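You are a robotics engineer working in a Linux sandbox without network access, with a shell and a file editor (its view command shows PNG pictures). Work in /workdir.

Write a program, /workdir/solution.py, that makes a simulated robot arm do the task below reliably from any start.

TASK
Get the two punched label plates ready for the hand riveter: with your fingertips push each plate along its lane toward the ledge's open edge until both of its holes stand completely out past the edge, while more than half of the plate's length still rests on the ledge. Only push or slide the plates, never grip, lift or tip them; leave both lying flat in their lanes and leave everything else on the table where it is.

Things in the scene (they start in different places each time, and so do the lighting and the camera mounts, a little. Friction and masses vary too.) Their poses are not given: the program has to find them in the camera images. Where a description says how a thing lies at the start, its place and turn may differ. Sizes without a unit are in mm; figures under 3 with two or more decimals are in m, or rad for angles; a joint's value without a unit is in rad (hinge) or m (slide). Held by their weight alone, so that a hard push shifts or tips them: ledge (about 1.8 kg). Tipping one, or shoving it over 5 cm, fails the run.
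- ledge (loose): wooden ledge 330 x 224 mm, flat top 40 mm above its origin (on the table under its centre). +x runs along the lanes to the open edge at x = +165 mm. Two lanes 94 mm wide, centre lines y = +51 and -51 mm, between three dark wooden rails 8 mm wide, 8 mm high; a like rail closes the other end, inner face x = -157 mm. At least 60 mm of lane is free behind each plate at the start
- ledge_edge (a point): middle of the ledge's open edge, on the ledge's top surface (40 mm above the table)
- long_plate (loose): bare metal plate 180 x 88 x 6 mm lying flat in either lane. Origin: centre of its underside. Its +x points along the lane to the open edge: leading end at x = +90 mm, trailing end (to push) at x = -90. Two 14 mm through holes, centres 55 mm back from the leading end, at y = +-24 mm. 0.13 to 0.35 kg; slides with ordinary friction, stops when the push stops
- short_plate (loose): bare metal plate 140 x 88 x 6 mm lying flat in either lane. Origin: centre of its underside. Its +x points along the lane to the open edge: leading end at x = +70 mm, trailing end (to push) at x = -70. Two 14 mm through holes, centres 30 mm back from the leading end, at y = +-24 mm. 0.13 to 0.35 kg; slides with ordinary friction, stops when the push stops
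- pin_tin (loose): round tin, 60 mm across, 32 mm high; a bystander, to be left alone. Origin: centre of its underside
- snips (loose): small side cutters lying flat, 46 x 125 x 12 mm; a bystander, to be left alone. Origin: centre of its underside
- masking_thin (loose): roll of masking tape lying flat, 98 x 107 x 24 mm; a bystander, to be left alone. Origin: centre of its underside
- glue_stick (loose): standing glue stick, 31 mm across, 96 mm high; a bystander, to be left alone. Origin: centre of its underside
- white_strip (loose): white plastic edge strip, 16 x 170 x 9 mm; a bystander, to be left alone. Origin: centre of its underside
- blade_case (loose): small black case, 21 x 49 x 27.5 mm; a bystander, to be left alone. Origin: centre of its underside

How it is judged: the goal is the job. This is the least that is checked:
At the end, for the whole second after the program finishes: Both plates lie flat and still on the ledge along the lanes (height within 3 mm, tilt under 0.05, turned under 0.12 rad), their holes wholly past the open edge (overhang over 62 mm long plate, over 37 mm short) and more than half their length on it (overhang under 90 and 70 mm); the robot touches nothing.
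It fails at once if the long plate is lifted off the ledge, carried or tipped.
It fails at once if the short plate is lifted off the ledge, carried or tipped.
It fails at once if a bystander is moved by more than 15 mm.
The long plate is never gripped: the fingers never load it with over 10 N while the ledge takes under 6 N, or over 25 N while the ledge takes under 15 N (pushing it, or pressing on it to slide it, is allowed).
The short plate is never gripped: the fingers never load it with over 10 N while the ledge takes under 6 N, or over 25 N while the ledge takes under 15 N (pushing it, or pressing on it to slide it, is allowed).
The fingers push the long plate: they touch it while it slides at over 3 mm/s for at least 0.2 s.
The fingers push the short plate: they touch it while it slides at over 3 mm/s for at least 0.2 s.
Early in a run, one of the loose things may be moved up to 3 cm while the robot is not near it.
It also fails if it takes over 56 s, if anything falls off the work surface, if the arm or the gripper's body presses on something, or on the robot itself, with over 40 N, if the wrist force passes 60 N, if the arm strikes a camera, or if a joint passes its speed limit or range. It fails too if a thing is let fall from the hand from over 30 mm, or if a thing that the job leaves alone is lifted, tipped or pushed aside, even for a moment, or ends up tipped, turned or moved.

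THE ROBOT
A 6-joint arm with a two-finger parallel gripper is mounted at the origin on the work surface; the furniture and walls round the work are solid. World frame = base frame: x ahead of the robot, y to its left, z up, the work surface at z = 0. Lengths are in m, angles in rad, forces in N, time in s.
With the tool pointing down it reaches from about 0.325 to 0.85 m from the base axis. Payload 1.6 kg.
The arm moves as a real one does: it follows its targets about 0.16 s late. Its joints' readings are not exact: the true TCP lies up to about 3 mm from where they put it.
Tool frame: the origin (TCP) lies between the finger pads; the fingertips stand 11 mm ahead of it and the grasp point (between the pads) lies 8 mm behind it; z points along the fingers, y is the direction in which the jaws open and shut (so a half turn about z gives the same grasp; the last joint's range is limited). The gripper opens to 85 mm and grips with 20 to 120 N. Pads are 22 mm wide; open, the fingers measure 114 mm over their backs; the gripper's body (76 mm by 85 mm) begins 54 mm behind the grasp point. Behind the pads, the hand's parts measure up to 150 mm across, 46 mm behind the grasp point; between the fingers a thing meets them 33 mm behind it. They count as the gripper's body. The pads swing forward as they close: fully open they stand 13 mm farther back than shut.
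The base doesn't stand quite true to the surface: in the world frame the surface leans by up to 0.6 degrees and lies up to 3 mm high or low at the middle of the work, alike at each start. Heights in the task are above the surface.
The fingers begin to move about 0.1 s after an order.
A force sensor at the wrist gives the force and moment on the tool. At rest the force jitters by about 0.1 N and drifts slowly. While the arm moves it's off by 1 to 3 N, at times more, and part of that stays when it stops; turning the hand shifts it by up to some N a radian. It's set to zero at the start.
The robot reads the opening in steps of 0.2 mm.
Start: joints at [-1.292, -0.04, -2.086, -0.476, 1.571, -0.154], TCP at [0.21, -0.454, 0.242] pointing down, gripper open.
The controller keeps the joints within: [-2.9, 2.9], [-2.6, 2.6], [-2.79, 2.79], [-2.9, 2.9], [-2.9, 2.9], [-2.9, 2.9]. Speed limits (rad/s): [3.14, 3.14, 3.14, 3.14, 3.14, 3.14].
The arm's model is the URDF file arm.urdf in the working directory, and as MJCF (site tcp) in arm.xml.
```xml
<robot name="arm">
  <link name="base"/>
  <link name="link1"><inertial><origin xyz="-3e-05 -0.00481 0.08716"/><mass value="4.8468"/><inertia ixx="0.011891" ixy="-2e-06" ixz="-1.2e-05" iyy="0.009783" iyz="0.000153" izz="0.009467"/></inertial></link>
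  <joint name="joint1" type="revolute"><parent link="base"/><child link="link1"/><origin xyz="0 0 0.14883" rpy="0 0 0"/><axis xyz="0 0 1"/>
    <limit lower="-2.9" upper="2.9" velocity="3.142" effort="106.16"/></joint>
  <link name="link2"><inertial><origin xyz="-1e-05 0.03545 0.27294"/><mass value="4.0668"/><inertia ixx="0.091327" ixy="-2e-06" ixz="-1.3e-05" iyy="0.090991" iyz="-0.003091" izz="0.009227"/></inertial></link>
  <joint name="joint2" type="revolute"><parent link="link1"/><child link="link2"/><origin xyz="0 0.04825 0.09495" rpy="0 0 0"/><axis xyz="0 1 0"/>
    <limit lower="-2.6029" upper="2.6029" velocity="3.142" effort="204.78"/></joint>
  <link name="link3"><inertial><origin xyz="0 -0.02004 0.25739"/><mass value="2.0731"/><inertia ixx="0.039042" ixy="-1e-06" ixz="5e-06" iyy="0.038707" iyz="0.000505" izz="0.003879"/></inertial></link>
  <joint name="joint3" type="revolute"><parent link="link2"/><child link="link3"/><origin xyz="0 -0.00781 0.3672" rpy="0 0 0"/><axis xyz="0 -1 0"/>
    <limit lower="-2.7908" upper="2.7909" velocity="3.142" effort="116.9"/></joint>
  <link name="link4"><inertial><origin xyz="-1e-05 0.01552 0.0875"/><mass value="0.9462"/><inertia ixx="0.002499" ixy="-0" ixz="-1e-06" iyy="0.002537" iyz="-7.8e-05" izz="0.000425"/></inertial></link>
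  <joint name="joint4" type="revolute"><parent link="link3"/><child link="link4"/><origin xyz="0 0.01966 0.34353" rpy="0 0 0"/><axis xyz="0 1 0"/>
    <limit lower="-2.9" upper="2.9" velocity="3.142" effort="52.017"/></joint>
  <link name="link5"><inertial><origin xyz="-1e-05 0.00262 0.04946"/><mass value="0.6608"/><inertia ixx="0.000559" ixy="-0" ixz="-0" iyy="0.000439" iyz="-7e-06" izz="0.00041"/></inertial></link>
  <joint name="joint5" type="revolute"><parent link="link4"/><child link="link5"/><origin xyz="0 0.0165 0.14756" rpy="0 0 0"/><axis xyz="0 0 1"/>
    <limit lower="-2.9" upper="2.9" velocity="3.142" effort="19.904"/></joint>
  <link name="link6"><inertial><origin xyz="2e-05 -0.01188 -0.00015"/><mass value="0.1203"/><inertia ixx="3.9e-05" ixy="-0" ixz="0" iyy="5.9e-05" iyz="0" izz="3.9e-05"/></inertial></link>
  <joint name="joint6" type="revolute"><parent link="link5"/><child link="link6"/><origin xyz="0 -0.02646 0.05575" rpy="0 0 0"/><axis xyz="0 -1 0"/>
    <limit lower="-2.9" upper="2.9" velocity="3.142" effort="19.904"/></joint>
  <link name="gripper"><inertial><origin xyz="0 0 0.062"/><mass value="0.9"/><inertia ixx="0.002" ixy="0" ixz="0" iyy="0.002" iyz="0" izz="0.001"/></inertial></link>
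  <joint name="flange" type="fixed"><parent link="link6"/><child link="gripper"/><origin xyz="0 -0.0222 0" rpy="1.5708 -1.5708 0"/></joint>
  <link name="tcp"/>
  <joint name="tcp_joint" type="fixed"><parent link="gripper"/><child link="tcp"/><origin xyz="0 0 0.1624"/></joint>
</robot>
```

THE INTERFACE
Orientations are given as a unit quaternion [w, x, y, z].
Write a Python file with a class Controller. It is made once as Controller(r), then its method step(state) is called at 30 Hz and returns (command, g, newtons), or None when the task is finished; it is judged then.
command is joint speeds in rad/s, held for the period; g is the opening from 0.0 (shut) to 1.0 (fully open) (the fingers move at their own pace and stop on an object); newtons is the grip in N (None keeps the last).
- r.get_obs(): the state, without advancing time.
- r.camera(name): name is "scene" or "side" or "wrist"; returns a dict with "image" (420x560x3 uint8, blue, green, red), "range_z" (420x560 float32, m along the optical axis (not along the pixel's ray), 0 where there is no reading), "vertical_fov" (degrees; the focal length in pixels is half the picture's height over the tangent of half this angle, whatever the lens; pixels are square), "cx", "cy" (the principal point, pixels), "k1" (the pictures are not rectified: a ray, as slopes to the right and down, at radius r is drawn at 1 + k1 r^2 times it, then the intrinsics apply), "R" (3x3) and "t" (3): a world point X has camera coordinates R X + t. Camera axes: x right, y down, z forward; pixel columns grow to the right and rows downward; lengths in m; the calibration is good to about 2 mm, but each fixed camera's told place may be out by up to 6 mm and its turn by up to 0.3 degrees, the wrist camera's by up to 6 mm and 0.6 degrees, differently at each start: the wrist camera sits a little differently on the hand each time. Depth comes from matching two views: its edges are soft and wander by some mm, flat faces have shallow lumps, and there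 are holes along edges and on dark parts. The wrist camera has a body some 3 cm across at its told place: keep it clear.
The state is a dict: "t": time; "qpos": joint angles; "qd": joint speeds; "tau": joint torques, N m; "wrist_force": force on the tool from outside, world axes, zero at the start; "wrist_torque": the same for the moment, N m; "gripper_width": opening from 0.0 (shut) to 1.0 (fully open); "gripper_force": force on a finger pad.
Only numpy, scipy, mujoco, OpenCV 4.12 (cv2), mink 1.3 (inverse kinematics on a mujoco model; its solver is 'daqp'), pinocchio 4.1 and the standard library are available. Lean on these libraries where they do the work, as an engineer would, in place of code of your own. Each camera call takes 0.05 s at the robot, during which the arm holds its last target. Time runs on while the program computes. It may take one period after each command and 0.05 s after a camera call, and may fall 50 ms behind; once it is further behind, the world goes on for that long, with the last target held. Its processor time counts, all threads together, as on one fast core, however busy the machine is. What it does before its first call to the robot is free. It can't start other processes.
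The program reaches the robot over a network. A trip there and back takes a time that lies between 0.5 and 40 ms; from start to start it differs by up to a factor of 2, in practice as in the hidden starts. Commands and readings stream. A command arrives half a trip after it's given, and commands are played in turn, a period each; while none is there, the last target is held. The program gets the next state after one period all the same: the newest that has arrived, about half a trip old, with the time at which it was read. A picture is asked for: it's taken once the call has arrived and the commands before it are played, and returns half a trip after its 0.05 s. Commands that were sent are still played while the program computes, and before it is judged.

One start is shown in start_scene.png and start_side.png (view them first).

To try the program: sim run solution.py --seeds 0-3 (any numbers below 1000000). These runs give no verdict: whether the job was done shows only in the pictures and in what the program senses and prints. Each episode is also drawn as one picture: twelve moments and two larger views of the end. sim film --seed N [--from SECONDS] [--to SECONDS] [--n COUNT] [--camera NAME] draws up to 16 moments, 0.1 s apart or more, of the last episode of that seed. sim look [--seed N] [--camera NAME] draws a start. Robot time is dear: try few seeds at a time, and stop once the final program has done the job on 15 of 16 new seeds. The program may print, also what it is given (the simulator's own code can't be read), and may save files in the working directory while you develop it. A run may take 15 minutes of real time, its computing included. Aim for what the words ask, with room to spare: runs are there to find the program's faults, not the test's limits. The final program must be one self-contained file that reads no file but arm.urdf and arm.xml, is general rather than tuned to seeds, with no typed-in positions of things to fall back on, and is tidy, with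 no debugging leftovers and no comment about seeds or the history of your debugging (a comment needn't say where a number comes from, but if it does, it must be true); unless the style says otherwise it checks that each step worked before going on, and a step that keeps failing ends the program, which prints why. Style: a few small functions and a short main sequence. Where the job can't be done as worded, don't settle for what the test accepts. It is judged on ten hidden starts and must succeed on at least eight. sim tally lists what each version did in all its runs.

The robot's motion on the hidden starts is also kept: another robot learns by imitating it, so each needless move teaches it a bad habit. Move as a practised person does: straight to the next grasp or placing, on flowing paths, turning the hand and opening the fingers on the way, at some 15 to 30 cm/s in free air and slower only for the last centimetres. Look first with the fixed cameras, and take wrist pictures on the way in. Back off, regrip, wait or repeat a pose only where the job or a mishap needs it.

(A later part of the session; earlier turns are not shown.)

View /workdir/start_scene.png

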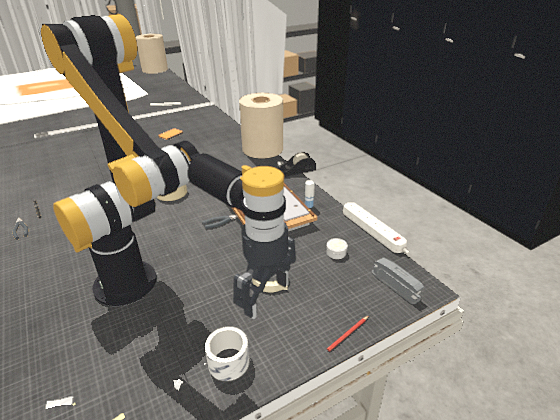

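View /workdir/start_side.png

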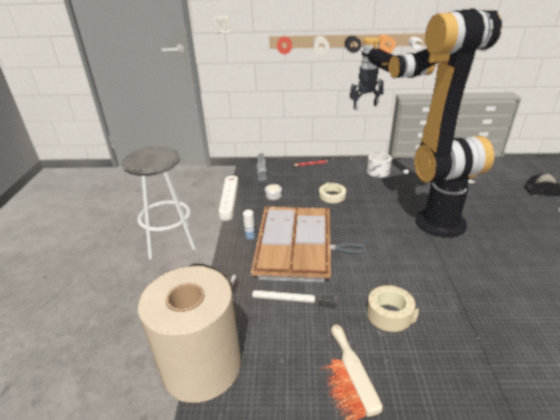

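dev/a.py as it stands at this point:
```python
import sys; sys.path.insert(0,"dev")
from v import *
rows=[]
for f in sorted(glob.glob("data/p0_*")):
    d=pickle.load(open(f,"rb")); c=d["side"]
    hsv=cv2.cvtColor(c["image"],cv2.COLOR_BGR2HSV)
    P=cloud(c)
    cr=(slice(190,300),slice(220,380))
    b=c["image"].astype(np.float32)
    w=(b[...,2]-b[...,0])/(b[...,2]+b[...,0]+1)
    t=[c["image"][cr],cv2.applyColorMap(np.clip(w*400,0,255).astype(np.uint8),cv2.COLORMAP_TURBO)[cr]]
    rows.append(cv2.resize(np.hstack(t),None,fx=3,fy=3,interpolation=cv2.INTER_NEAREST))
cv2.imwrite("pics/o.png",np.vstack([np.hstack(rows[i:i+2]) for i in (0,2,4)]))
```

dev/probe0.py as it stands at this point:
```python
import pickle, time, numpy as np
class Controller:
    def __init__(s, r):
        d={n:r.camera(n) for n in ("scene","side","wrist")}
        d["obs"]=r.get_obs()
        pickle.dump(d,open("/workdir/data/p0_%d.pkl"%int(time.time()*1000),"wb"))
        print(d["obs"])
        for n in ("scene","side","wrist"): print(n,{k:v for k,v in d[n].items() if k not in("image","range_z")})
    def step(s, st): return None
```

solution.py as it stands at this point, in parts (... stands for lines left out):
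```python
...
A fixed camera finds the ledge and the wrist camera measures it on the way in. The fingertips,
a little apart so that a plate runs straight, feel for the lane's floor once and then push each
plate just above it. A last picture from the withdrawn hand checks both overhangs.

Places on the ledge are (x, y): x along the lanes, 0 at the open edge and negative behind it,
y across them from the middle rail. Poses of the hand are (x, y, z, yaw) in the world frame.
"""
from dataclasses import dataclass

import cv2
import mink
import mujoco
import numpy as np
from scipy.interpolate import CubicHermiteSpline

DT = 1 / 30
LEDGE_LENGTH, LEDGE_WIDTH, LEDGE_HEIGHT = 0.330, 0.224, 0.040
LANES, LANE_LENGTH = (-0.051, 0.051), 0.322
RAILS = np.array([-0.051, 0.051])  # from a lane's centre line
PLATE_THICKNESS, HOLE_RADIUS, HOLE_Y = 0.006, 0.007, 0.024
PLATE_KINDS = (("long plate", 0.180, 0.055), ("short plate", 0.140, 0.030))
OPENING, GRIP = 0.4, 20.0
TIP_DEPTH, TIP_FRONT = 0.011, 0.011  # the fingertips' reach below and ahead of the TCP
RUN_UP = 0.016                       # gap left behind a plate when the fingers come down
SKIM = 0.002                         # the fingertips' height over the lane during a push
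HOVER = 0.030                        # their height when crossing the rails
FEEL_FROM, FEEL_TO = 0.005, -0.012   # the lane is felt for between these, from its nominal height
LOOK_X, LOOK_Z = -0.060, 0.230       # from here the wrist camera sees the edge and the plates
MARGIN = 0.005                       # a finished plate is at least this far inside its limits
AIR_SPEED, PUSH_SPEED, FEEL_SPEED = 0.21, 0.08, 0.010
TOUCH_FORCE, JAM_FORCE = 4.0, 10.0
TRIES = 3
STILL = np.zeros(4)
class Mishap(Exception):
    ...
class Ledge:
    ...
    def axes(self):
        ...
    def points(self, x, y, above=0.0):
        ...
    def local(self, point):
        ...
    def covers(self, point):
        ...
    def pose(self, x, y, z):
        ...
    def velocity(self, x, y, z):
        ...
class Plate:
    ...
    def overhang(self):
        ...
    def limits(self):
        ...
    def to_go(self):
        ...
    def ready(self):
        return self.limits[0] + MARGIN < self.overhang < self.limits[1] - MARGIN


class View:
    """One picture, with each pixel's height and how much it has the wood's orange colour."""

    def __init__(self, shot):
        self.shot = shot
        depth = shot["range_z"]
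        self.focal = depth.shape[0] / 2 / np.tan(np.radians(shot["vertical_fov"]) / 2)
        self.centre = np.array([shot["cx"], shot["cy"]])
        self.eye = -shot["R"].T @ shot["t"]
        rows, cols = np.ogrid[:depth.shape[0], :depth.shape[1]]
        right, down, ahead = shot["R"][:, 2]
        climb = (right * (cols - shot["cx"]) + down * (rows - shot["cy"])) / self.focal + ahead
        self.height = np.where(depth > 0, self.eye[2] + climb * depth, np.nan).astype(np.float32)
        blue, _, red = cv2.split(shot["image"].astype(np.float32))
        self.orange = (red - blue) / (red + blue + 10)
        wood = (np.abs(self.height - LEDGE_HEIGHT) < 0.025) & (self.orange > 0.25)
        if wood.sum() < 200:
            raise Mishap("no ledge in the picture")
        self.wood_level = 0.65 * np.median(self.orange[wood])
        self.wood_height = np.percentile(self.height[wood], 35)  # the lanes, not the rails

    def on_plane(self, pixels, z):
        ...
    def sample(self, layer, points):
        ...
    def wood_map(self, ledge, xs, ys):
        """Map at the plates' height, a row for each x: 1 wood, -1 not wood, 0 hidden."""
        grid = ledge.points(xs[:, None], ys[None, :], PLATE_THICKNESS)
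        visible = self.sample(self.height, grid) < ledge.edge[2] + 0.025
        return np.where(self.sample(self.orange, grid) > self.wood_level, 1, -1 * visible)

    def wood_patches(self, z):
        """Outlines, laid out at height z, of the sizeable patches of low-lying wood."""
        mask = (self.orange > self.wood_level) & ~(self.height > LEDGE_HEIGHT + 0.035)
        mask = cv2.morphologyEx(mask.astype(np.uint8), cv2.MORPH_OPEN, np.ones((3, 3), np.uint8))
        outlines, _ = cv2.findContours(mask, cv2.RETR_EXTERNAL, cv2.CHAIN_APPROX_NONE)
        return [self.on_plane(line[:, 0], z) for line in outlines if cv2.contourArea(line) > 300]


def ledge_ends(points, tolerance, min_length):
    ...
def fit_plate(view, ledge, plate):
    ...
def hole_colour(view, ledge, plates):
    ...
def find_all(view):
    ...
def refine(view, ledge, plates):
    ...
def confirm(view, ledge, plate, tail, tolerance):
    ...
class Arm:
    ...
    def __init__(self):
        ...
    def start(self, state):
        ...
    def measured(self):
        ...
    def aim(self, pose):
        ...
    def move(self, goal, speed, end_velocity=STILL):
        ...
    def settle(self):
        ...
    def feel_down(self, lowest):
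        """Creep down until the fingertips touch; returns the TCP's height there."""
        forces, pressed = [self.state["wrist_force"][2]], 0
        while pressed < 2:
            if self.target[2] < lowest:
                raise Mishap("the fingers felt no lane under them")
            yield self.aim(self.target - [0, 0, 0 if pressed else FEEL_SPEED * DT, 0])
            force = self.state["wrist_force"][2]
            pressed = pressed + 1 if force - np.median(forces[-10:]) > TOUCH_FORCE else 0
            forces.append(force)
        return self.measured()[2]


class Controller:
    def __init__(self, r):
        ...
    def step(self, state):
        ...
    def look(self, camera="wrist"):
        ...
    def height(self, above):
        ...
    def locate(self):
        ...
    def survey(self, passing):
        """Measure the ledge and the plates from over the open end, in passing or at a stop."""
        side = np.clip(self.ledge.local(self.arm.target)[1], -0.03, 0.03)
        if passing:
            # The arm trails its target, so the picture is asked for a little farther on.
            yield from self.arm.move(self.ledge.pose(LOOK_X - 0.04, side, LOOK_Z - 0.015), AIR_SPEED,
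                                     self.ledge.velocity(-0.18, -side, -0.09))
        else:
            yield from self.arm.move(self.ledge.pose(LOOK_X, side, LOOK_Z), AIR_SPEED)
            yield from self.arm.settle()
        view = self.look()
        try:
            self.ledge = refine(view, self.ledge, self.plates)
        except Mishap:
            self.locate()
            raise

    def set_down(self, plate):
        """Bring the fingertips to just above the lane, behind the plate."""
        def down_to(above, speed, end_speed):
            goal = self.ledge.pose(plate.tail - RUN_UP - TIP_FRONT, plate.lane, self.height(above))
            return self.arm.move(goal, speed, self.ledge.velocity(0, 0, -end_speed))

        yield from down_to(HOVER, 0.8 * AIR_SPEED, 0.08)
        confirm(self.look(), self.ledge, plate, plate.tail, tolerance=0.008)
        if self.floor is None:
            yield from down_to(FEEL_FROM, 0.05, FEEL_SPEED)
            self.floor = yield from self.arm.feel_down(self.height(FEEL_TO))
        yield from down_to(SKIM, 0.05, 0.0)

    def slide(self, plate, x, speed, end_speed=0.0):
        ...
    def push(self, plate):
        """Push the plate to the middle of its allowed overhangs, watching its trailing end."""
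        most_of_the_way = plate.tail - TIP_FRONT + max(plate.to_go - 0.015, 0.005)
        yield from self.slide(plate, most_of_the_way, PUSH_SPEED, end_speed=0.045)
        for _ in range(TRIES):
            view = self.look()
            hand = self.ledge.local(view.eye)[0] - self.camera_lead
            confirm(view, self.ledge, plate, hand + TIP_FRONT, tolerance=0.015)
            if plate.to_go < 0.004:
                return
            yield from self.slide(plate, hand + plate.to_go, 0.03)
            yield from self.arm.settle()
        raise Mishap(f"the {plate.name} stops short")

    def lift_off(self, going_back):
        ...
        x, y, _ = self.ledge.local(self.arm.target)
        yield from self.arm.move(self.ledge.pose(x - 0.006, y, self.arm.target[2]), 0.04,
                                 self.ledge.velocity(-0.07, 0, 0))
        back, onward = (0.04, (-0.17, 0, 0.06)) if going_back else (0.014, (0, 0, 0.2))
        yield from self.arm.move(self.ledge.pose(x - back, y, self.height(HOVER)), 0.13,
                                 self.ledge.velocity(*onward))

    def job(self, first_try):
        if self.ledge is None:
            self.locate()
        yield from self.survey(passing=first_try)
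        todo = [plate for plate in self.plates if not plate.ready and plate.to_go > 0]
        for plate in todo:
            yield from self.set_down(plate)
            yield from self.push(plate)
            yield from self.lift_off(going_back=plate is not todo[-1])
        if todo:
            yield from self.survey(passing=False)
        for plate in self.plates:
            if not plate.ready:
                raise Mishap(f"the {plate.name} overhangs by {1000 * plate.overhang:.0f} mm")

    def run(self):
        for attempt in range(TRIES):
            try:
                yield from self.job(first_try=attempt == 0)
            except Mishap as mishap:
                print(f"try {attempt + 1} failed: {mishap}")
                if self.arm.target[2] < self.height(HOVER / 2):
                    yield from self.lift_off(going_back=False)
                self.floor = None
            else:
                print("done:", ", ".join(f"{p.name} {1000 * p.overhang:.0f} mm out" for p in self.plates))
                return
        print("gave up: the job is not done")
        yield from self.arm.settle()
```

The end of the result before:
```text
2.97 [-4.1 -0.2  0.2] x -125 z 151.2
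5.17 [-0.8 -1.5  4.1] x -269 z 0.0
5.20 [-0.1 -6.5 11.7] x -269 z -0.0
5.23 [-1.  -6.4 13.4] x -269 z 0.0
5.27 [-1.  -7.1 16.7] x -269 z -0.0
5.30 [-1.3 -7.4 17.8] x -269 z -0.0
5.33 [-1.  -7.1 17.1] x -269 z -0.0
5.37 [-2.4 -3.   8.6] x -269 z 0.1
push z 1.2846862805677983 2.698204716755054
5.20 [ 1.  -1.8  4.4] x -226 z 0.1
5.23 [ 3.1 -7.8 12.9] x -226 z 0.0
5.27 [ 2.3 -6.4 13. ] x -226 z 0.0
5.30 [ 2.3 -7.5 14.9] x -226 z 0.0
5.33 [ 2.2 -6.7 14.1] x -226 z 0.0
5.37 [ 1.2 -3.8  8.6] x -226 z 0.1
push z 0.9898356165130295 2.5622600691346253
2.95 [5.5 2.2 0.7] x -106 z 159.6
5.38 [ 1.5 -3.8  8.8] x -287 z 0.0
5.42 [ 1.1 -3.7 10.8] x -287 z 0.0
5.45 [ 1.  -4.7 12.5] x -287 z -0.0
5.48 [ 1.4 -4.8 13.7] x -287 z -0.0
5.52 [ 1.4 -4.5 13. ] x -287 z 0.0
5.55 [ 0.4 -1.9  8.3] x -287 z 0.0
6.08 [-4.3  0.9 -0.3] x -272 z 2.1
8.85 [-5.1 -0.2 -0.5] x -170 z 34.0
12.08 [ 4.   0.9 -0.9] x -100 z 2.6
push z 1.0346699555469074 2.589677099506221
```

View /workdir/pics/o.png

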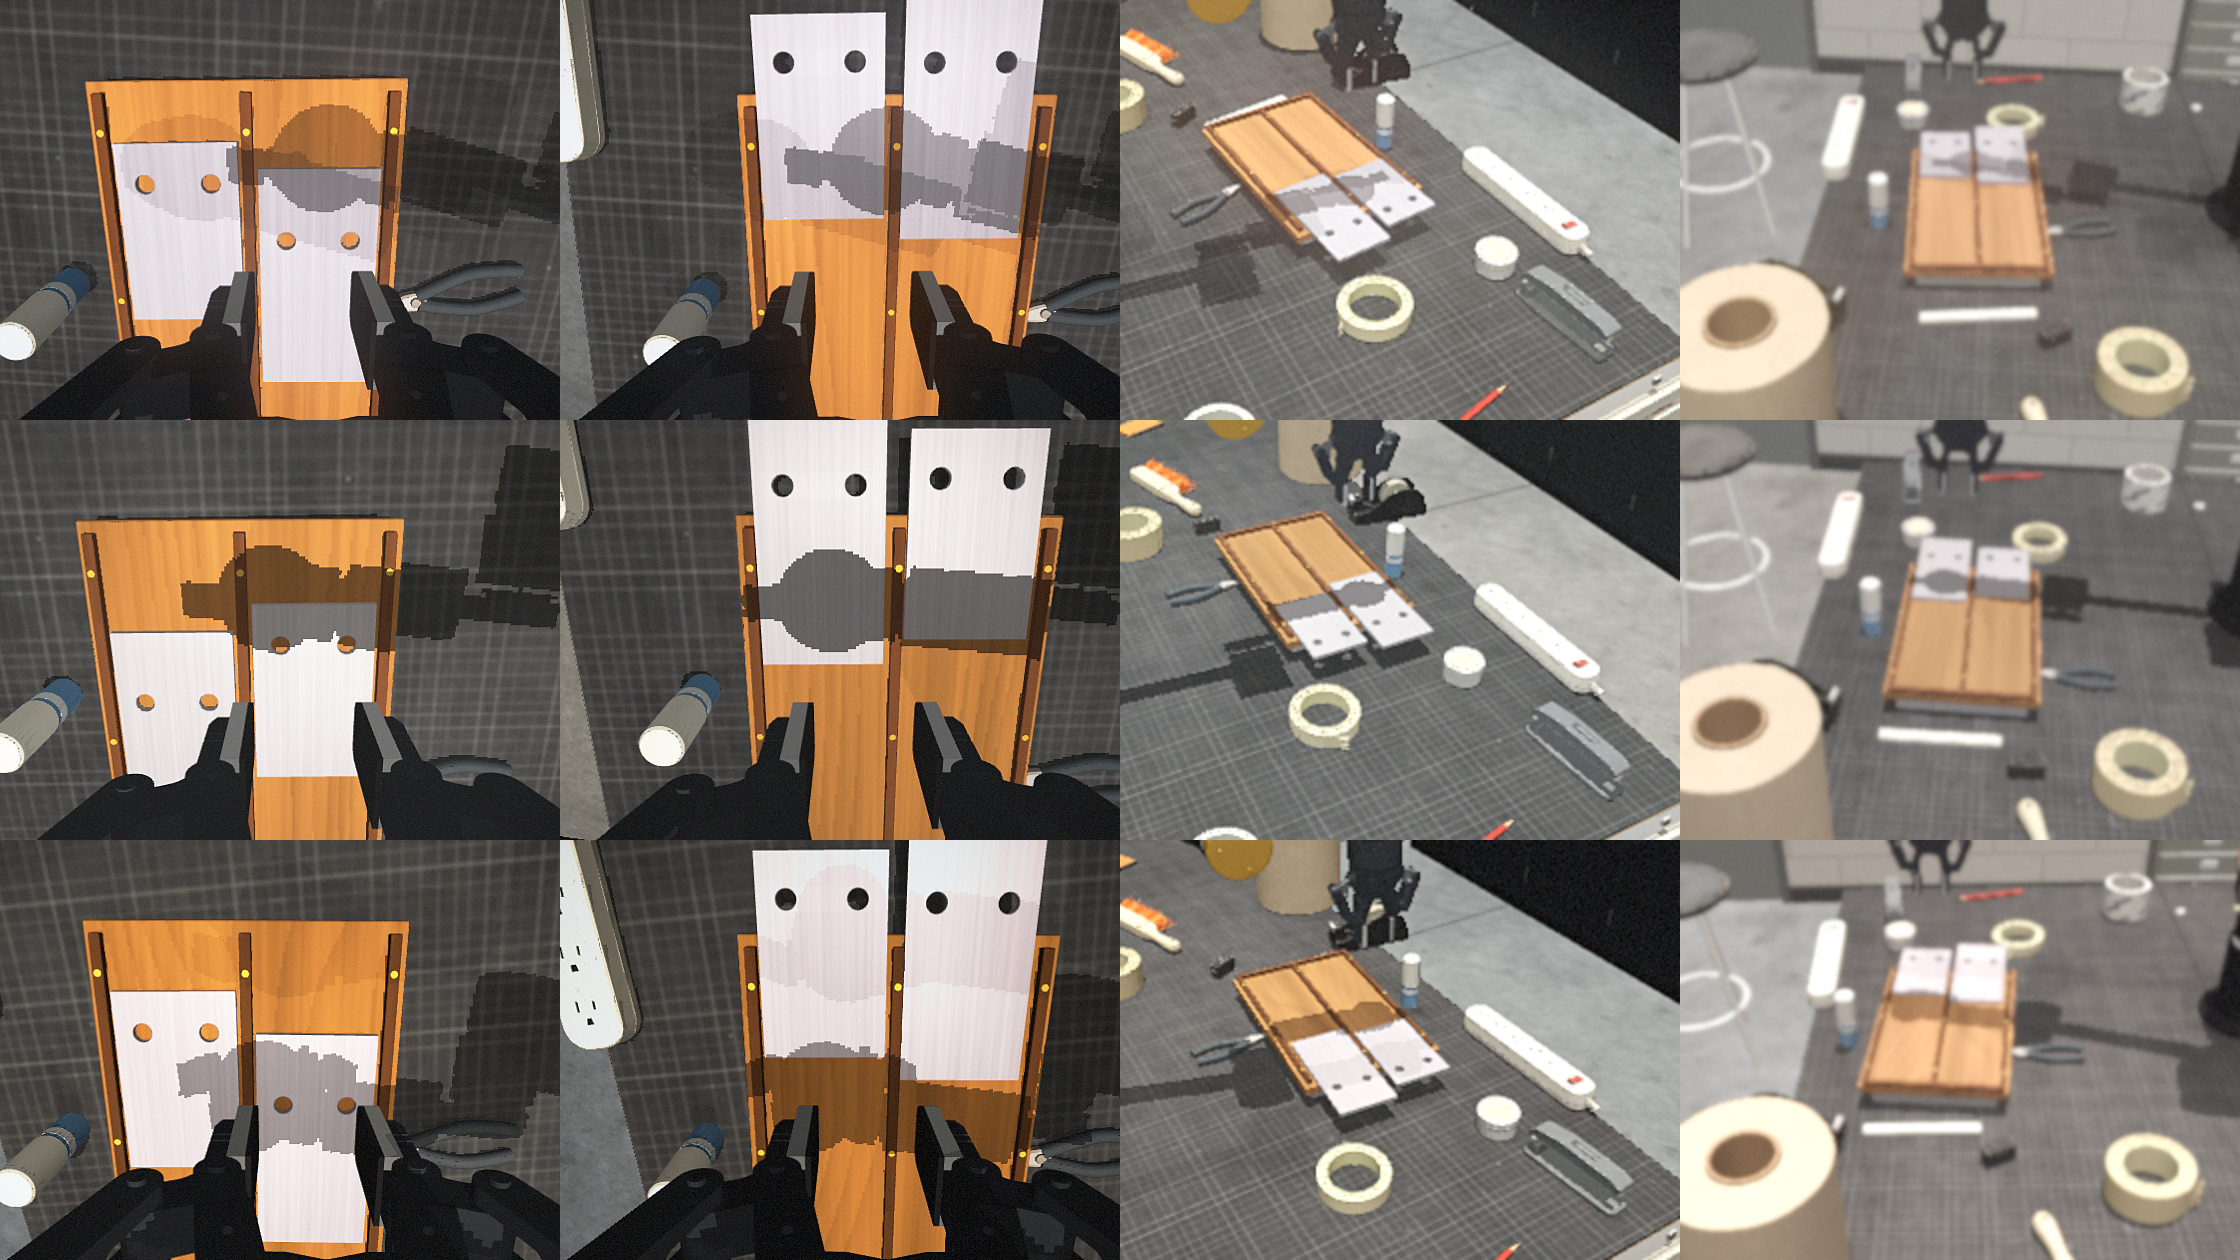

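```bash
cd /workdir; python - <<'E'
s=open("solution.py").read()
def rep(a,b):
    global s
    assert s.count(a)==1,a
    s=s.replace(a,b)
rep('''            yield self.aim(self.target - [0, 0, 0 if pressed else FEEL_SPEED * DT, 0])
''','''            z = self.measured()[2] if pressed else self.target[2] - FEEL_SPEED * DT
            yield self.aim(np.r_[self.target[:2], z, self.target[3]])
''')
rep('''            forces.append(force)
''','''            forces.append(force)
        self.velocity = STILL
''')
rep("plate.tail, tolerance=0.008)","plate.tail, tolerance=0.005)")
rep('''            goal = self.ledge.pose(plate.tail - RUN_UP - TIP_FRONT, plate.lane, self.height(above))
''','''            mid_gap = (plate.tail - LANE_LENGTH) / 2
            x = max(plate.tail - RUN_UP - TIP_FRONT, mid_gap)
            goal = self.ledge.pose(x, plate.lane, self.height(above))
''')
rep('''        view = self.look()
        try:
            self.ledge = refine(view, self.ledge, self.plates)
''','''        try:
            self.ledge = refine(self.look(), self.ledge, self.plates)
''')
rep('''    def job(self, first_try):
''','''    def job(self, first_try):
        """One try at whatever is still to be done."""
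''')
rep('''    def run(self):
''','''    def run(self):
        """Do the job; after a mishap, leave the lane and start again from a fresh look."""
''')
open("solution.py","w").write(s)
E
cat > dev/fa.txt <<'E'
    n=0
    def locate(s):
        super().locate()
        if s.n==0: s.ledge.edge+=np.array([-.025,.03,0]); s.n=1
    def survey(s,passing):
        yield from super().survey(passing)
        if s.n==1: s.ledge.edge+=np.array([.015,0,0]); s.n=2
E
cat > dev/fb.txt <<'E'
    n=0
    def push(s,plate):
        s.n+=1
        if s.n==2: s.floor+=.006
        yield from super().push(plate)
E
cat solution.py dev/wrap.txt dev/fa.txt > dev/wa.py; cat solution.py dev/wrap.txt dev/fb.txt > dev/wb.py; sim run dev/wa.py --seeds 6; sim run dev/wb.py --seeds 7
```

```text
seed 6: ran (16.88 s)
  peaks (forces smoothed over 0.04 s; joint_speed as a share of its limit): {'wrist_N': 14.86, 'joint_speed': 0.27}
  printed:
    t 0.06 [ 0.5147 -0.0349  0.04  ] -1.406 [('l', -32), ('s', -62)] tip -1215.2 tails [-212, -202] floor None
    t 2.85 [ 0.5525 -0.0594  0.0466] -1.389 [('l', -18), ('s', -60)] tip -94.0 tails [-198, -200] floor None
    try 1 failed: the long plate is not where it should be
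    t 3.88 [ 0.5525 -0.0594  0.0466] -1.389 [('l', -20), ('s', -60)] tip -212.5 tails [-200, -200] floor None
    t 5.21 [ 0.5366 -0.0606  0.0464] -1.392 [('l', -18), ('s', -59)] tip -47.9 tails [-198, -199] floor None
    t 6.63 [ 0.5366 -0.0606  0.0464] -1.392 [('l', -19), ('s', -59)] tip -209.3 tails [-199, -199] floor None
    t 9.19 [ 0.5366 -0.0606  0.0464] -1.392 [('l', 50), ('s', -59)] tip -129.0 tails [-130, -199] floor 0.051611080380419616
    t 9.88 [ 0.5366 -0.0606  0.0464] -1.392 [('l', 74), ('s', -59)] tip -103.7 tails [-106, -199] floor 0.051611080380419616
    t 11.18 [ 0.5366 -0.0606  0.0464] -1.392 [('l', 74), ('s', -60)] tip -211.6 tails [-106, -200] floor 0.051611080380419616
    t 13.25 [ 0.5366 -0.0606  0.0464] -1.392 [('l', 74), ('s', 27)] tip -111.1 tails [-106, -113] floor 0.051611080380419616
    t 13.95 [ 0.5366 -0.0606  0.0464] -1.392 [('l', 74), ('s', 52)] tip -85.6 tails [-106, -88] floor 0.051611080380419616
    done: long plate 75 mm out, short plate 52 mm out
    t 15.41 [ 0.5369 -0.0608  0.047 ] -1.392 [('l', 75), ('s', 52)] tip -50.0 tails [-105, -88] floor 0.051611080380419616
seed 6 drawn, picture: /workdir/pics/film_14_6.png
1 run
seed 7: ran (19.92 s)
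  peaks (forces smoothed over 0.04 s; joint_speed as a share of its limit): {'wrist_N': 9.84, 'joint_speed': 0.31}
  printed:
    t 0.06 [ 0.4788 -0.0063  0.04  ] -1.707 [('l', -38), ('s', -78)] tip -1170.0 tails [-218, -218] floor None
    t 3.01 [0.4783 0.0006 0.0434] -1.695 [('l', -28), ('s', -79)] tip -54.7 tails [-208, -219] floor None
    t 4.23 [0.4783 0.0006 0.0434] -1.695 [('l', -27), ('s', -79)] tip -221.8 tails [-207, -219] floor None
    t 6.87 [0.4783 0.0006 0.0434] -1.695 [('l', 50), ('s', -79)] tip -128.9 tails [-130, -219] floor 0.05186507567976387
    t 7.53 [0.4783 0.0006 0.0434] -1.695 [('l', 74), ('s', -79)] tip -104.2 tails [-106, -219] floor 0.05186507567976387
    t 8.92 [0.4783 0.0006 0.0434] -1.695 [('l', 74), ('s', -79)] tip -231.0 tails [-106, -219] floor 0.05186507567976387
    try 1 failed: the short plate is not where it should be
    t 11.22 [0.4783 0.0006 0.0434] -1.695 [('l', 74), ('s', -37)] tip -110.0 tails [-106, -177] floor 0.057865075679763865
    t 12.61 [4.782e-01 1.000e-04 4.460e-02] -1.694 [('l', 75), ('s', -38)] tip -51.0 tails [-105, -178] floor None
    t 13.90 [4.782e-01 1.000e-04 4.460e-02] -1.694 [('l', 75), ('s', -38)] tip -188.8 tails [-105, -178] floor None
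    t 16.43 [4.782e-01 1.000e-04 4.460e-02] -1.694 [('l', 75), ('s', 28)] tip -111.5 tails [-105, -112] floor 0.05153171683754815
    t 17.08 [4.782e-01 1.000e-04 4.460e-02] -1.694 [('l', 75), ('s', 52)] tip -86.9 tails [-105, -88] floor 0.05153171683754815
    done: long plate 75 mm out, short plate 52 mm out
    t 18.45 [4.787e-01 3.000e-04 4.470e-02] -1.694 [('l', 75), ('s', 52)] tip -50.0 tails [-105, -88] floor 0.05153171683754815
seed 7 drawn, picture: /workdir/pics/film_15_7.png
1 run
```

```bash
cd /workdir; sed -n 15,40p solution.py; sed -n '/^class Arm/,$p' solution.py; awk 'length>105' solution.py; sim run solution.py --seeds 100-107
```

```text
import numpy as np
from scipy.interpolate import CubicHermiteSpline

DT = 1 / 30
LEDGE_LENGTH, LEDGE_WIDTH, LEDGE_HEIGHT = 0.330, 0.224, 0.040
LANES, LANE_LENGTH = (-0.051, 0.051), 0.322
RAILS = np.array([-0.051, 0.051])  # from a lane's centre line
PLATE_THICKNESS, HOLE_RADIUS, HOLE_Y = 0.006, 0.007, 0.024
PLATE_KINDS = (("long plate", 0.180, 0.055), ("short plate", 0.140, 0.030))

OPENING, GRIP = 0.4, 20.0
TIP_DEPTH, TIP_FRONT = 0.011, 0.011  # the fingertips' reach below and ahead of the TCP
RUN_UP = 0.016                       # gap left behind a plate when the fingers come down
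SKIM = 0.002                         # the fingertips' height over the lane during a push
HOVER = 0.030                        # their height when crossing the rails
FEEL_FROM, FEEL_TO = 0.005, -0.012   # the lane is felt for between these, from its nominal height
LOOK_X, LOOK_Z = -0.060, 0.230       # from here the wrist camera sees the edge and the plates
MARGIN = 0.005                       # a finished plate is at least this far inside its limits
AIR_SPEED, PUSH_SPEED, FEEL_SPEED = 0.21, 0.08, 0.010
TOUCH_FORCE, JAM_FORCE = 4.0, 10.0
TRIES = 3
STILL = np.zeros(4)


class Mishap(Exception):
    """A step did not work; another look and another try may put it right."""
class Arm:
    """Smooth paths of the downward-pointing hand; the moves are generators of joint speeds."""

    def __init__(self):
        self.model = mujoco.MjModel.from_xml_path("arm.xml")
        self.data = mujoco.MjData(self.model)
        self.joints = mink.Configuration(self.model)
        self.task = mink.FrameTask("tcp", "site", position_cost=1.0, orientation_cost=1.0)
        top_speeds = {self.model.joint(i).name: 2.0 for i in range(self.model.njnt)}
        self.limits = [mink.ConfigurationLimit(self.model), mink.VelocityLimit(self.model, top_speeds)]
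        self.state = self.target = None
        self.velocity = STILL

    def start(self, state):
        self.state = state
        self.joints.update(state["qpos"])
        self.target = self.measured()

    def measured(self):
        self.data.qpos[:] = self.state["qpos"]
        mujoco.mj_kinematics(self.model, self.data)
        tcp = self.data.site("tcp")
        return np.r_[tcp.xpos, np.arctan2(tcp.xmat[3], tcp.xmat[0])]

    def aim(self, pose):
        """Joint speeds that bring the target to this pose in one period."""
        self.velocity, self.target = (pose - self.target) / DT, pose
        turn = mink.SO3.from_rpy_radians(np.pi, 0, pose[3])
        self.task.set_target(mink.SE3.from_rotation_and_translation(turn, pose[:3]))
        speeds = mink.solve_ik(self.joints, [self.task], DT, "daqp", 1e-6, limits=self.limits)
        self.joints.integrate_inplace(speeds, DT)
        return speeds

    def move(self, goal, speed, end_velocity=STILL):
        """Flow from the present motion to the goal at this mean speed."""
        span = goal - self.target
        steps = max(3, round(max(np.linalg.norm(span[:3]) / speed, abs(span[3])) / DT))
        path = CubicHermiteSpline([0, steps * DT], [self.target, goal], [self.velocity, end_velocity])
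        for i in range(steps):
            yield self.aim(path((i + 1) * DT))
        self.velocity = end_velocity

    def settle(self):
        """Hold the target until the arm has caught up with it."""
        for _ in range(15):
            if np.linalg.norm((self.measured() - self.target)[:3]) < 0.002:
                return
            yield self.aim(self.target)

    def feel_down(self, lowest):
        """Creep down until the fingertips touch; returns the TCP's height there."""
        forces, pressed = [self.state["wrist_force"][2]], 0
        while pressed < 2:
            if self.target[2] < lowest:
                raise Mishap("the fingers felt no lane under them")
            z = self.measured()[2] if pressed else self.target[2] - FEEL_SPEED * DT
            yield self.aim(np.r_[self.target[:2], z, self.target[3]])
            force = self.state["wrist_force"][2]
            pressed = pressed + 1 if force - np.median(forces[-10:]) > TOUCH_FORCE else 0
            forces.append(force)
        self.velocity = STILL
        return self.measured()[2]


class Controller:
    def __init__(self, r):
        cv2.setNumThreads(1)
        self.robot, self.arm = r, Arm()
        self.ledge, self.plates = None, []
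        self.floor = None  # the TCP's height with the fingertips on the lane, once felt
        self.arm.start(r.get_obs())
        shot, hand = r.camera("wrist"), self.arm.target
        mount = -shot["R"].T @ shot["t"] - hand[:3]
        self.camera_lead = mount[:2] @ [np.cos(hand[3]), np.sin(hand[3])]
        self.script = self.run()

    def step(self, state):
        self.arm.state = state
        speeds = next(self.script, None)
        return None if speeds is None else (speeds, OPENING, GRIP)

    def look(self, camera="wrist"):
        return View(self.robot.camera(camera))

    def height(self, above):
        """The TCP's height with the fingertips this far above the lane."""
        return above + (LEDGE_HEIGHT + TIP_DEPTH if self.floor is None else self.floor)

    def locate(self):
        """Find the ledge with a fixed camera, and put the plate nearer the hand first."""
        for camera in ("side", "scene"):
            try:
                self.ledge, self.plates = find_all(self.look(camera))
            except Mishap as mishap:
                print(f"{camera} camera: {mishap}")
                continue
            side = self.ledge.local(self.arm.target)[1]
            self.plates.sort(key=lambda plate: abs(plate.lane - side))
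            return
        if self.ledge is None:
            raise Mishap("neither fixed camera shows the ledge")

    def survey(self, passing):
        """Measure the ledge and the plates from over the open end, in passing or at a stop."""
        side = np.clip(self.ledge.local(self.arm.target)[1], -0.03, 0.03)
        if passing:
            # The arm trails its target, so the picture is asked for a little farther on.
            yield from self.arm.move(self.ledge.pose(LOOK_X - 0.04, side, LOOK_Z - 0.015), AIR_SPEED,
                                     self.ledge.velocity(-0.18, -side, -0.09))
        else:
            yield from self.arm.move(self.ledge.pose(LOOK_X, side, LOOK_Z), AIR_SPEED)
            yield from self.arm.settle()
        try:
            self.ledge = refine(self.look(), self.ledge, self.plates)
        except Mishap:
            self.locate()
            raise

    def set_down(self, plate):
        """Bring the fingertips to just above the lane, behind the plate."""
        def down_to(above, speed, end_speed):
            mid_gap = (plate.tail - LANE_LENGTH) / 2
            x = max(plate.tail - RUN_UP - TIP_FRONT, mid_gap)
            goal = self.ledge.pose(x, plate.lane, self.height(above))
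            return self.arm.move(goal, speed, self.ledge.velocity(0, 0, -end_speed))

        yield from down_to(HOVER, 0.8 * AIR_SPEED, 0.08)
        confirm(self.look(), self.ledge, plate, plate.tail, tolerance=0.005)
        if self.floor is None:
            yield from down_to(FEEL_FROM, 0.05, FEEL_SPEED)
            self.floor = yield from self.arm.feel_down(self.height(FEEL_TO))
        yield from down_to(SKIM, 0.05, 0.0)

    def slide(self, plate, x, speed, end_speed=0.0):
        """Skim along the plate's lane to x, unless something holds the fingers back."""
        goal = self.ledge.pose(x, plate.lane, self.height(SKIM))
        held = 0
        for speeds in self.arm.move(goal, speed, self.ledge.velocity(end_speed, 0, 0)):
            yield speeds
            held = held + 1 if -self.ledge.axes[0] @ self.arm.state["wrist_force"] > JAM_FORCE else 0
            if held == 3:
                self.arm.velocity = STILL
                raise Mishap(f"the {plate.name} is stuck")

    def push(self, plate):
        """Push the plate to the middle of its allowed overhangs, watching its trailing end."""
        most_of_the_way = plate.tail - TIP_FRONT + max(plate.to_go - 0.015, 0.005)
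        yield from self.slide(plate, most_of_the_way, PUSH_SPEED, end_speed=0.045)
        for _ in range(TRIES):
            view = self.look()
            hand = self.ledge.local(view.eye)[0] - self.camera_lead
            confirm(view, self.ledge, plate, hand + TIP_FRONT, tolerance=0.015)
            if plate.to_go < 0.004:
                return
            yield from self.slide(plate, hand + plate.to_go, 0.03)
            yield from self.arm.settle()
        raise Mishap(f"the {plate.name} stops short")

    def lift_off(self, going_back):
        """Leave the lane, drawing back from the plate first so that rising cannot tip it."""
        x, y, _ = self.ledge.local(self.arm.target)
        yield from self.arm.move(self.ledge.pose(x - 0.006, y, self.arm.target[2]), 0.04,
                                 self.ledge.velocity(-0.07, 0, 0))
        back, onward = (0.04, (-0.17, 0, 0.06)) if going_back else (0.014, (0, 0, 0.2))
        yield from self.arm.move(self.ledge.pose(x - back, y, self.height(HOVER)), 0.13,
                                 self.ledge.velocity(*onward))

    def job(self, first_try):
        """One try at whatever is still to be done."""
        if self.ledge is None:
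            self.locate()
        yield from self.survey(passing=first_try)
        todo = [plate for plate in self.plates if not plate.ready and plate.to_go > 0]
        for plate in todo:
            yield from self.set_down(plate)
            yield from self.push(plate)
            yield from self.lift_off(going_back=plate is not todo[-1])
        if todo:
            yield from self.survey(passing=False)
        for plate in self.plates:
            if not plate.ready:
                raise Mishap(f"the {plate.name} overhangs by {1000 * plate.overhang:.0f} mm")

    def run(self):
        """Do the job; after a mishap, leave the lane and start again from a fresh look."""
        for attempt in range(TRIES):
            try:
                yield from self.job(first_try=attempt == 0)
            except Mishap as mishap:
                print(f"try {attempt + 1} failed: {mishap}")
                if self.arm.target[2] < self.height(HOVER / 2):
                    yield from self.lift_off(going_back=False)
                self.floor = None
            else:
                print("done:", ", ".join(f"{p.name} {1000 * p.overhang:.0f} mm out" for p in self.plates))
                return
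        print("gave up: the job is not done")
        yield from self.arm.settle()
                print("done:", ", ".join(f"{p.name} {1000 * p.overhang:.0f} mm out" for p in self.plates))
seed 100: ran (13.8 s)
  peaks (forces smoothed over 0.04 s; joint_speed as a share of its limit): {'wrist_N': 11.36, 'joint_speed': 0.29}
  printed:
    done: long plate 75 mm out, short plate 53 mm out
seed 101: ran (15.07 s)
  peaks (forces smoothed over 0.04 s; joint_speed as a share of its limit): {'wrist_N': 12.09, 'joint_speed': 0.28}
  printed:
    done: short plate 53 mm out, long plate 75 mm out
seed 102: ran (1.69 s)
  peaks (forces smoothed over 0.04 s; joint_speed as a share of its limit): {'wrist_N': 0.01, 'joint_speed': 0.0}
  printed:
    side camera: the ledge and both plates are not in view
    scene camera: the ledge and both plates are not in view
    try 1 failed: neither fixed camera shows the ledge
    side camera: the ledge and both plates are not in view
    scene camera: the ledge and both plates are not in view
    try 2 failed: neither fixed camera shows the ledge
    side camera: the ledge and both plates are not in view
    scene camera: the ledge and both plates are not in view
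    try 3 failed: neither fixed camera shows the ledge
    gave up: the job is not done
seed 103: ran (14.27 s)
  peaks (forces smoothed over 0.04 s; joint_speed as a share of its limit): {'wrist_N': 11.69, 'joint_speed': 0.27}
  printed:
    done: short plate 53 mm out, long plate 74 mm out
seed 104: ran (14.77 s)
  peaks (forces smoothed over 0.04 s; joint_speed as a share of its limit): {'wrist_N': 10.79, 'joint_speed': 0.29}
  printed:
    done: short plate 54 mm out, long plate 76 mm out
seed 105: ran (14.53 s)
  peaks (forces smoothed over 0.04 s; joint_speed as a share of its limit): {'wrist_N': 10.51, 'joint_speed': 0.27}
  printed:
    done: long plate 76 mm out, short plate 52 mm out
seed 106: ran (14.58 s)
  peaks (forces smoothed over 0.04 s; joint_speed as a share of its limit): {'wrist_N': 9.16, 'joint_speed': 0.31}
  printed:
    done: long plate 77 mm out, short plate 53 mm out
seed 107: ran (14.89 s)
  peaks (forces smoothed over 0.04 s; joint_speed as a share of its limit): {'wrist_N': 12.58, 'joint_speed': 0.34}
  printed:
    done: long plate 77 mm out, short plate 52 mm out
seed 100 drawn, picture: /workdir/pics/film_23_100.png
seed 101 drawn, picture: /workdir/pics/film_23_101.png
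seed 103 drawn, picture: /workdir/pics/film_23_103.png
seed 104 drawn, picture: /workdir/pics/film_23_104.png
seed 105 drawn, picture: /workdir/pics/film_23_105.png
seed 106 drawn, picture: /workdir/pics/film_23_106.png
seed 107 drawn, picture: /workdir/pics/film_23_107.png
8 run
```

```bash
cd /workdir; sim run dev/probe0.py --seeds 102 >/dev/null; cat > dev/h.py <<'E'
import sys; sys.path.insert(0,".")
import pickle,glob,numpy as np,solution as S,cv2
d=pickle.load(open(sorted(glob.glob("data/p0_*"))[-1],"rb"))
v=S.View(d["side"]);print(v.wood_level,v.wood_height)
for p in v.wood_patches(.04): print(cv2.minAreaRect(p[:,:2].astype(np.float32)))
cr=(slice(140,350),slice(150,430));up=lambda a:cv2.resize(a[cr],None,fx=3,fy=3,interpolation=0)
col=lambda a:cv2.applyColorMap((np.clip(np.nan_to_num(a),0,1)*255).astype(np.uint8),cv2.COLORMAP_TURBO)
cv2.imwrite("pics/o.png",np.vstack([np.hstack([up(d["side"]["image"]),up(col(v.orange/.4))]),np.hstack([up(col(v.height/.1)),up(d["scene"]["image"])])]))
E
python dev/h.py
```

View /workdir/pics/o.png

```text
0.252994 0.026567448
((0.4012887477874756, 0.6241737604141235), (0.0496184267103672, 0.14028126001358032), 17.087636947631836)
```

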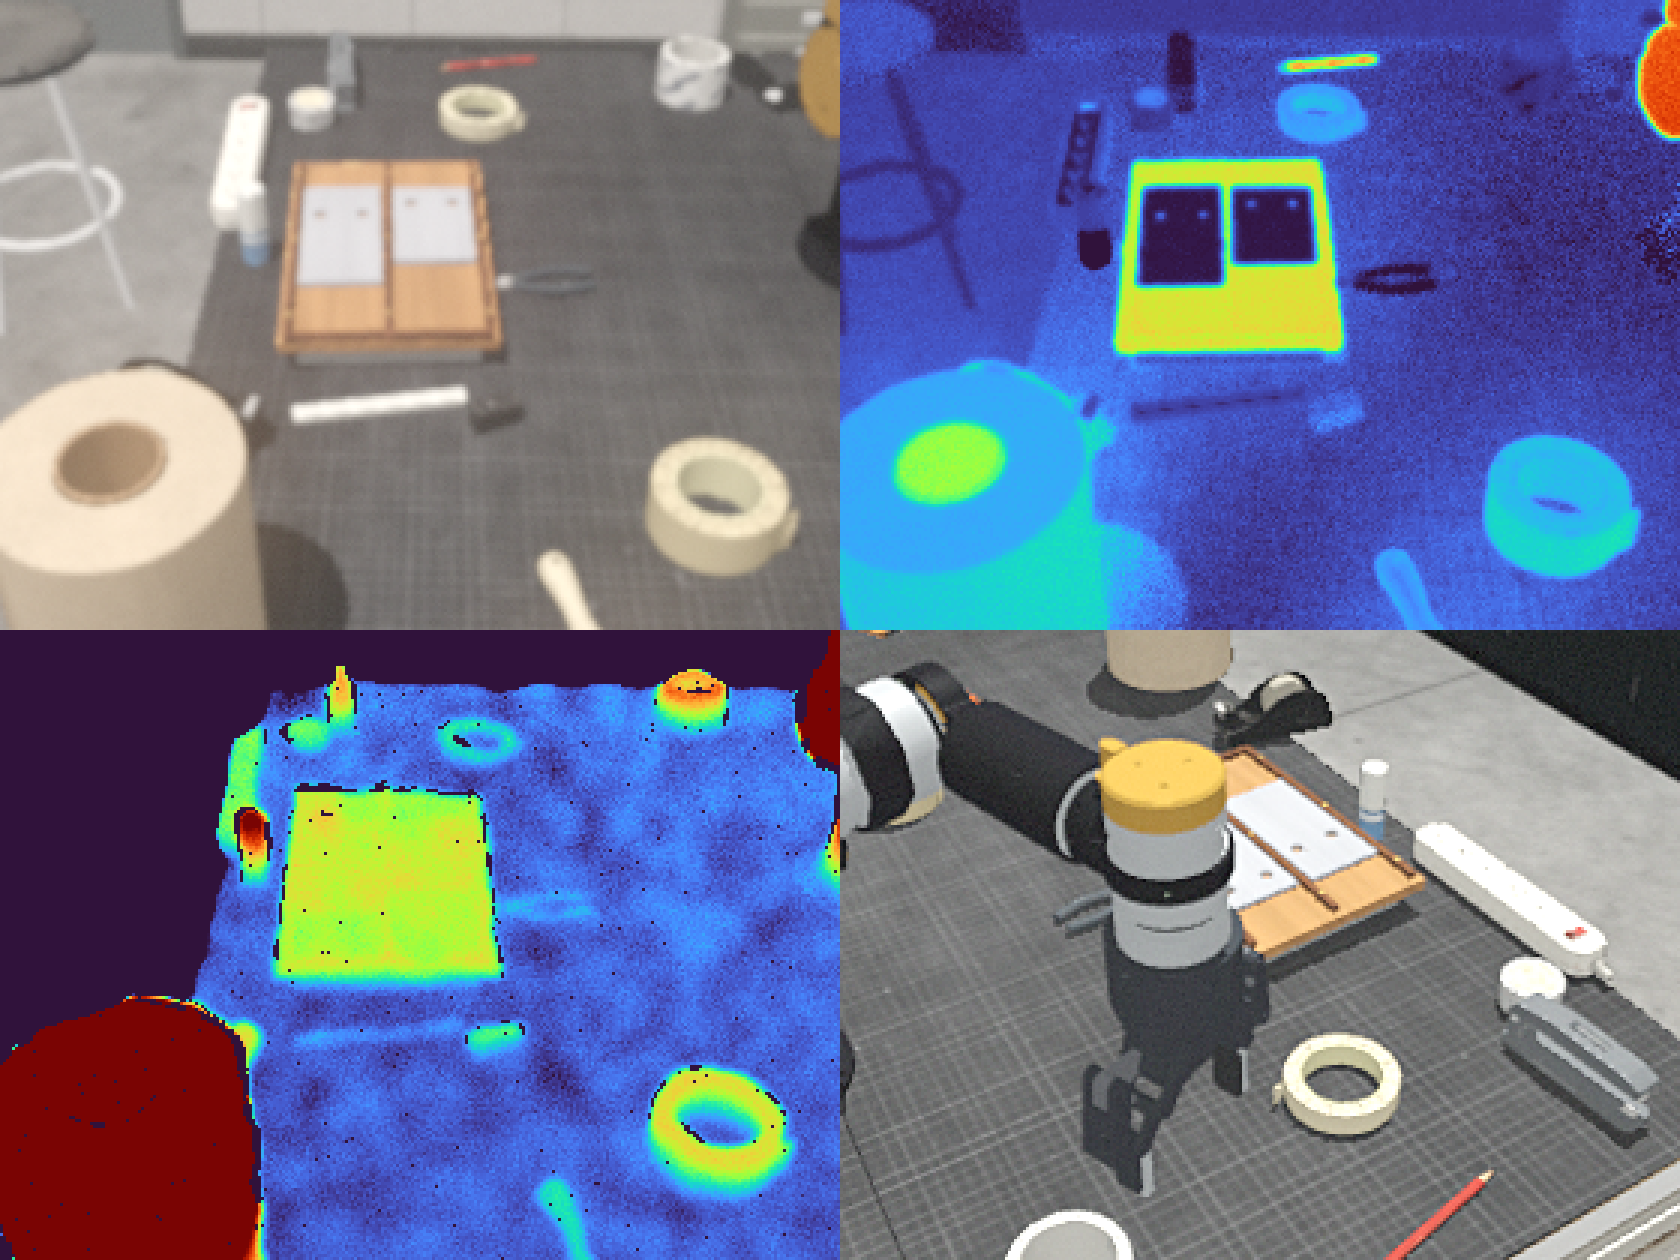

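```bash
cd /workdir; cp solution.py dev/old.py; python - <<'E'
s=open("solution.py").read()
def rep(a,b):
    global s
    assert s.count(a)==1,a
    s=s.replace(a,b)
rep('''    def __init__(self, shot):
''','''    def __init__(self, shot, wood_share):
''')
rep('''        wood = (np.abs(self.height - LEDGE_HEIGHT) < 0.025) & (self.orange > 0.25)
''','''        wood = (np.abs(self.height - LEDGE_HEIGHT) < 0.03) & (self.orange > 0.15)
''')
rep("self.wood_level = 0.65 * np.median","self.wood_level = wood_share * np.median")
rep("~(self.height > LEDGE_HEIGHT + 0.035)","~(self.height > LEDGE_HEIGHT + 0.045)")
rep("visible = self.sample(self.height, grid) < ledge.edge[2] + 0.025","visible = self.sample(self.height, grid) < ledge.edge[2] + 0.04")
rep('''    def look(self, camera="wrist"):
        return View(self.robot.camera(camera))
''','''    def look(self, camera="wrist", wood_share=WOOD_SHARES[0]):
        return View(self.robot.camera(camera), wood_share)
''')
rep('''        for camera in ("side", "scene"):
            try:
                self.ledge, self.plates = find_all(self.look(camera))
            except Mishap as mishap:
                print(f"{camera} camera: {mishap}")
                continue
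''','''        for camera, wood_share in product(("side", "scene"), WOOD_SHARES):
            try:
                self.ledge, self.plates = find_all(self.look(camera, wood_share))
            except Mishap:
                continue
''')
rep("from dataclasses import dataclass\n","from dataclasses import dataclass\nfrom itertools import product\n")
rep("TOUCH_FORCE, JAM_FORCE = 4.0, 10.0\n","TOUCH_FORCE, JAM_FORCE = 4.0, 10.0\n")
rep("AIR_SPEED, PUSH_SPEED,","WOOD_SHARES = (0.65, 0.85, 0.45)     # share of the typical orange that counts as wood, best first\nAIR_SPEED, PUSH_SPEED,")
rep('''                print("done:", ", ".join(f"{p.name} {1000 * p.overhang:.0f} mm out" for p in self.plates))
''','''                for plate in self.plates:
                    print(f"done: the {plate.name} overhangs by {1000 * plate.overhang:.0f} mm")
''')
open("solution.py","w").write(s)
E
cat > dev/stress.py <<'E'
import sys; sys.path.insert(0,".")
import pickle,glob,copy,numpy as np,solution as S,cv2
rng=np.random.default_rng(0)
def pert(sh,k,dz):
    sh=dict(sh); im=sh["image"].astype(np.float32)
    if k:
        h=rng.uniform(0,.3); w=rng.uniform(-.06,.06)
        im=(im*(1-h)+h*cv2.GaussianBlur(im,(0,0),25)*.5+h*70)*np.array([1-w,1,1+w])*rng.uniform(.65,1.2)+rng.normal(0,1.5,im.shape)
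        sh["range_z"]=sh["range_z"]*np.float32(1+rng.uniform(-dz,dz))
    sh["image"]=np.clip(im,0,255).astype(np.uint8); return sh
def loc(sh):
    for i,f in enumerate(S.WOOD_SHARES):
        try: return S.find_all(S.View(sh,f))+(i,)
        except S.Mishap: pass
runs=[pickle.load(open(f,"rb")) for f in sorted(glob.glob("data/r_*"))]
shots=[pickle.load(open(f,"rb"))["side"] for f in sorted(glob.glob("data/p0_*"))]+[r[1][0] for r in runs[-2:]]
for sh in shots:
    L0,P0,i0=loc(sh); res=[];err=0
    for k in range(1,31):
        o=loc(pert(sh,k,.008))
        if o is None: res.append("X"); continue
        e=np.linalg.norm(o[0].edge-L0.edge)
        res.append("!" if e>.02 or o[1][0].lane!=P0[0].lane else str(o[2])); err=max(err,e)
    print("side",i0,"".join(res),round(err,4))
for log,pics,e,yaw,fl in runs[1:]:
    W=[p for p in pics if p["name"]=="wrist"]; L=S.Ledge(e,yaw); P=loc(pics[0])[1]
    for sh in (W[0],W[-1]):
        L0=S.refine(S.View(sh,.65),L,P); t0=[p.tail for p in P]; res="";err=0
        for k in range(1,21):
            try: L1=S.refine(S.View(pert(sh,k,.004),.65),L,P)
            except S.Mishap: res+="X"; continue
            d=max(np.linalg.norm((L1.edge-L0.edge)[:2]),*np.abs(np.subtract([p.tail for p in P],t0))); err=max(err,d); res+="." if d<.004 else "!"
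        print("wrist",np.round(t0,4),res,round(err,4))
    out=[]
    for sh in W[1:-1]:
        v=S.View(sh,.65); lane=S.LANES[int(L.local(v.eye)[1]>0)]
        if v.eye[2]>.3: continue
        p=[q for q in P if q.lane==lane][0]; S.fit_plate(v,L,p); t=p.tail; n=0
        for k in range(10):
            try: S.confirm(S.View(pert(sh,k,.004),.65),L,p,t,.0025)
            except S.Mishap: n+=1
        out.append((round(t*1000),n))
    print("   close",out)
E
python dev/stress.py
```

```text
side 0 000000000000000000000000000000 0.0032
side 0 000000000000000000000000000000 0.0036
side 0 000000000000000000000000000000 0.0039
side 0 000000000002000000200000002000 0.0062
side 0 000000000000000000000000000000 0.0044
side 0 000000000000000000000000000000 0.0042
side 0 000000000000000000020000000000 0.0088
side 0 000000000000000000000000000000 0.0072
side 0 000000000000000000000000000000 0.0123
wrist [-0.2415 -0.2005] .................... 0.001
wrist [-0.1055 -0.0885] .................... 0.001
   close [(-242, 0), (-134, 0), (-106, 0), (-200, 0), (-117, 0), (-89, 0)]
wrist [-0.2485 -0.2245] .................... 0.001
wrist [-0.1055 -0.0885] .................... 0.001
   close [(-249, 0), (-132, 0), (-105, 0), (-225, 0), (-115, 0), (-87, 0)]
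wrist [-0.2425 -0.1825] .................... 0.002
wrist [-0.1045 -0.0895] .................... 0.001
   close [(-241, 0), (-129, 0), (-105, 0), (-181, 0), (-112, 0), (-88, 0)]
wrist [-0.2565 -0.1975] .................... 0.002
wrist [-0.1065 -0.0875] .................... 0.001
   close [(-198, 0), (-112, 0), (-87, 0), (-257, 0), (-129, 0), (-106, 0)]
wrist [-0.2595 -0.1875] .................... 0.002
wrist [-0.1055 -0.0875] .................... 0.001
   close [(-259, 0), (-125, 0), (-105, 0), (-187, 0), (-109, 0), (-88, 0)]
wrist [-0.1985 -0.2005] .................... 0.001
wrist [-0.1055 -0.0885] .................... 0.001
   close [(-199, 0), (-199, 0), (-130, 0), (-106, 0), (-200, 0), (-113, 0), (-88, 0)]
wrist [-0.2085 -0.2195] .................... 0.001
wrist [-0.1055 -0.0885] .................... 0.001
   close [(-207, 0), (-130, 0), (-105, 0), (-219, 0), (-177, 10), (-177, 0), (-112, 0), (-87, 0)]
```

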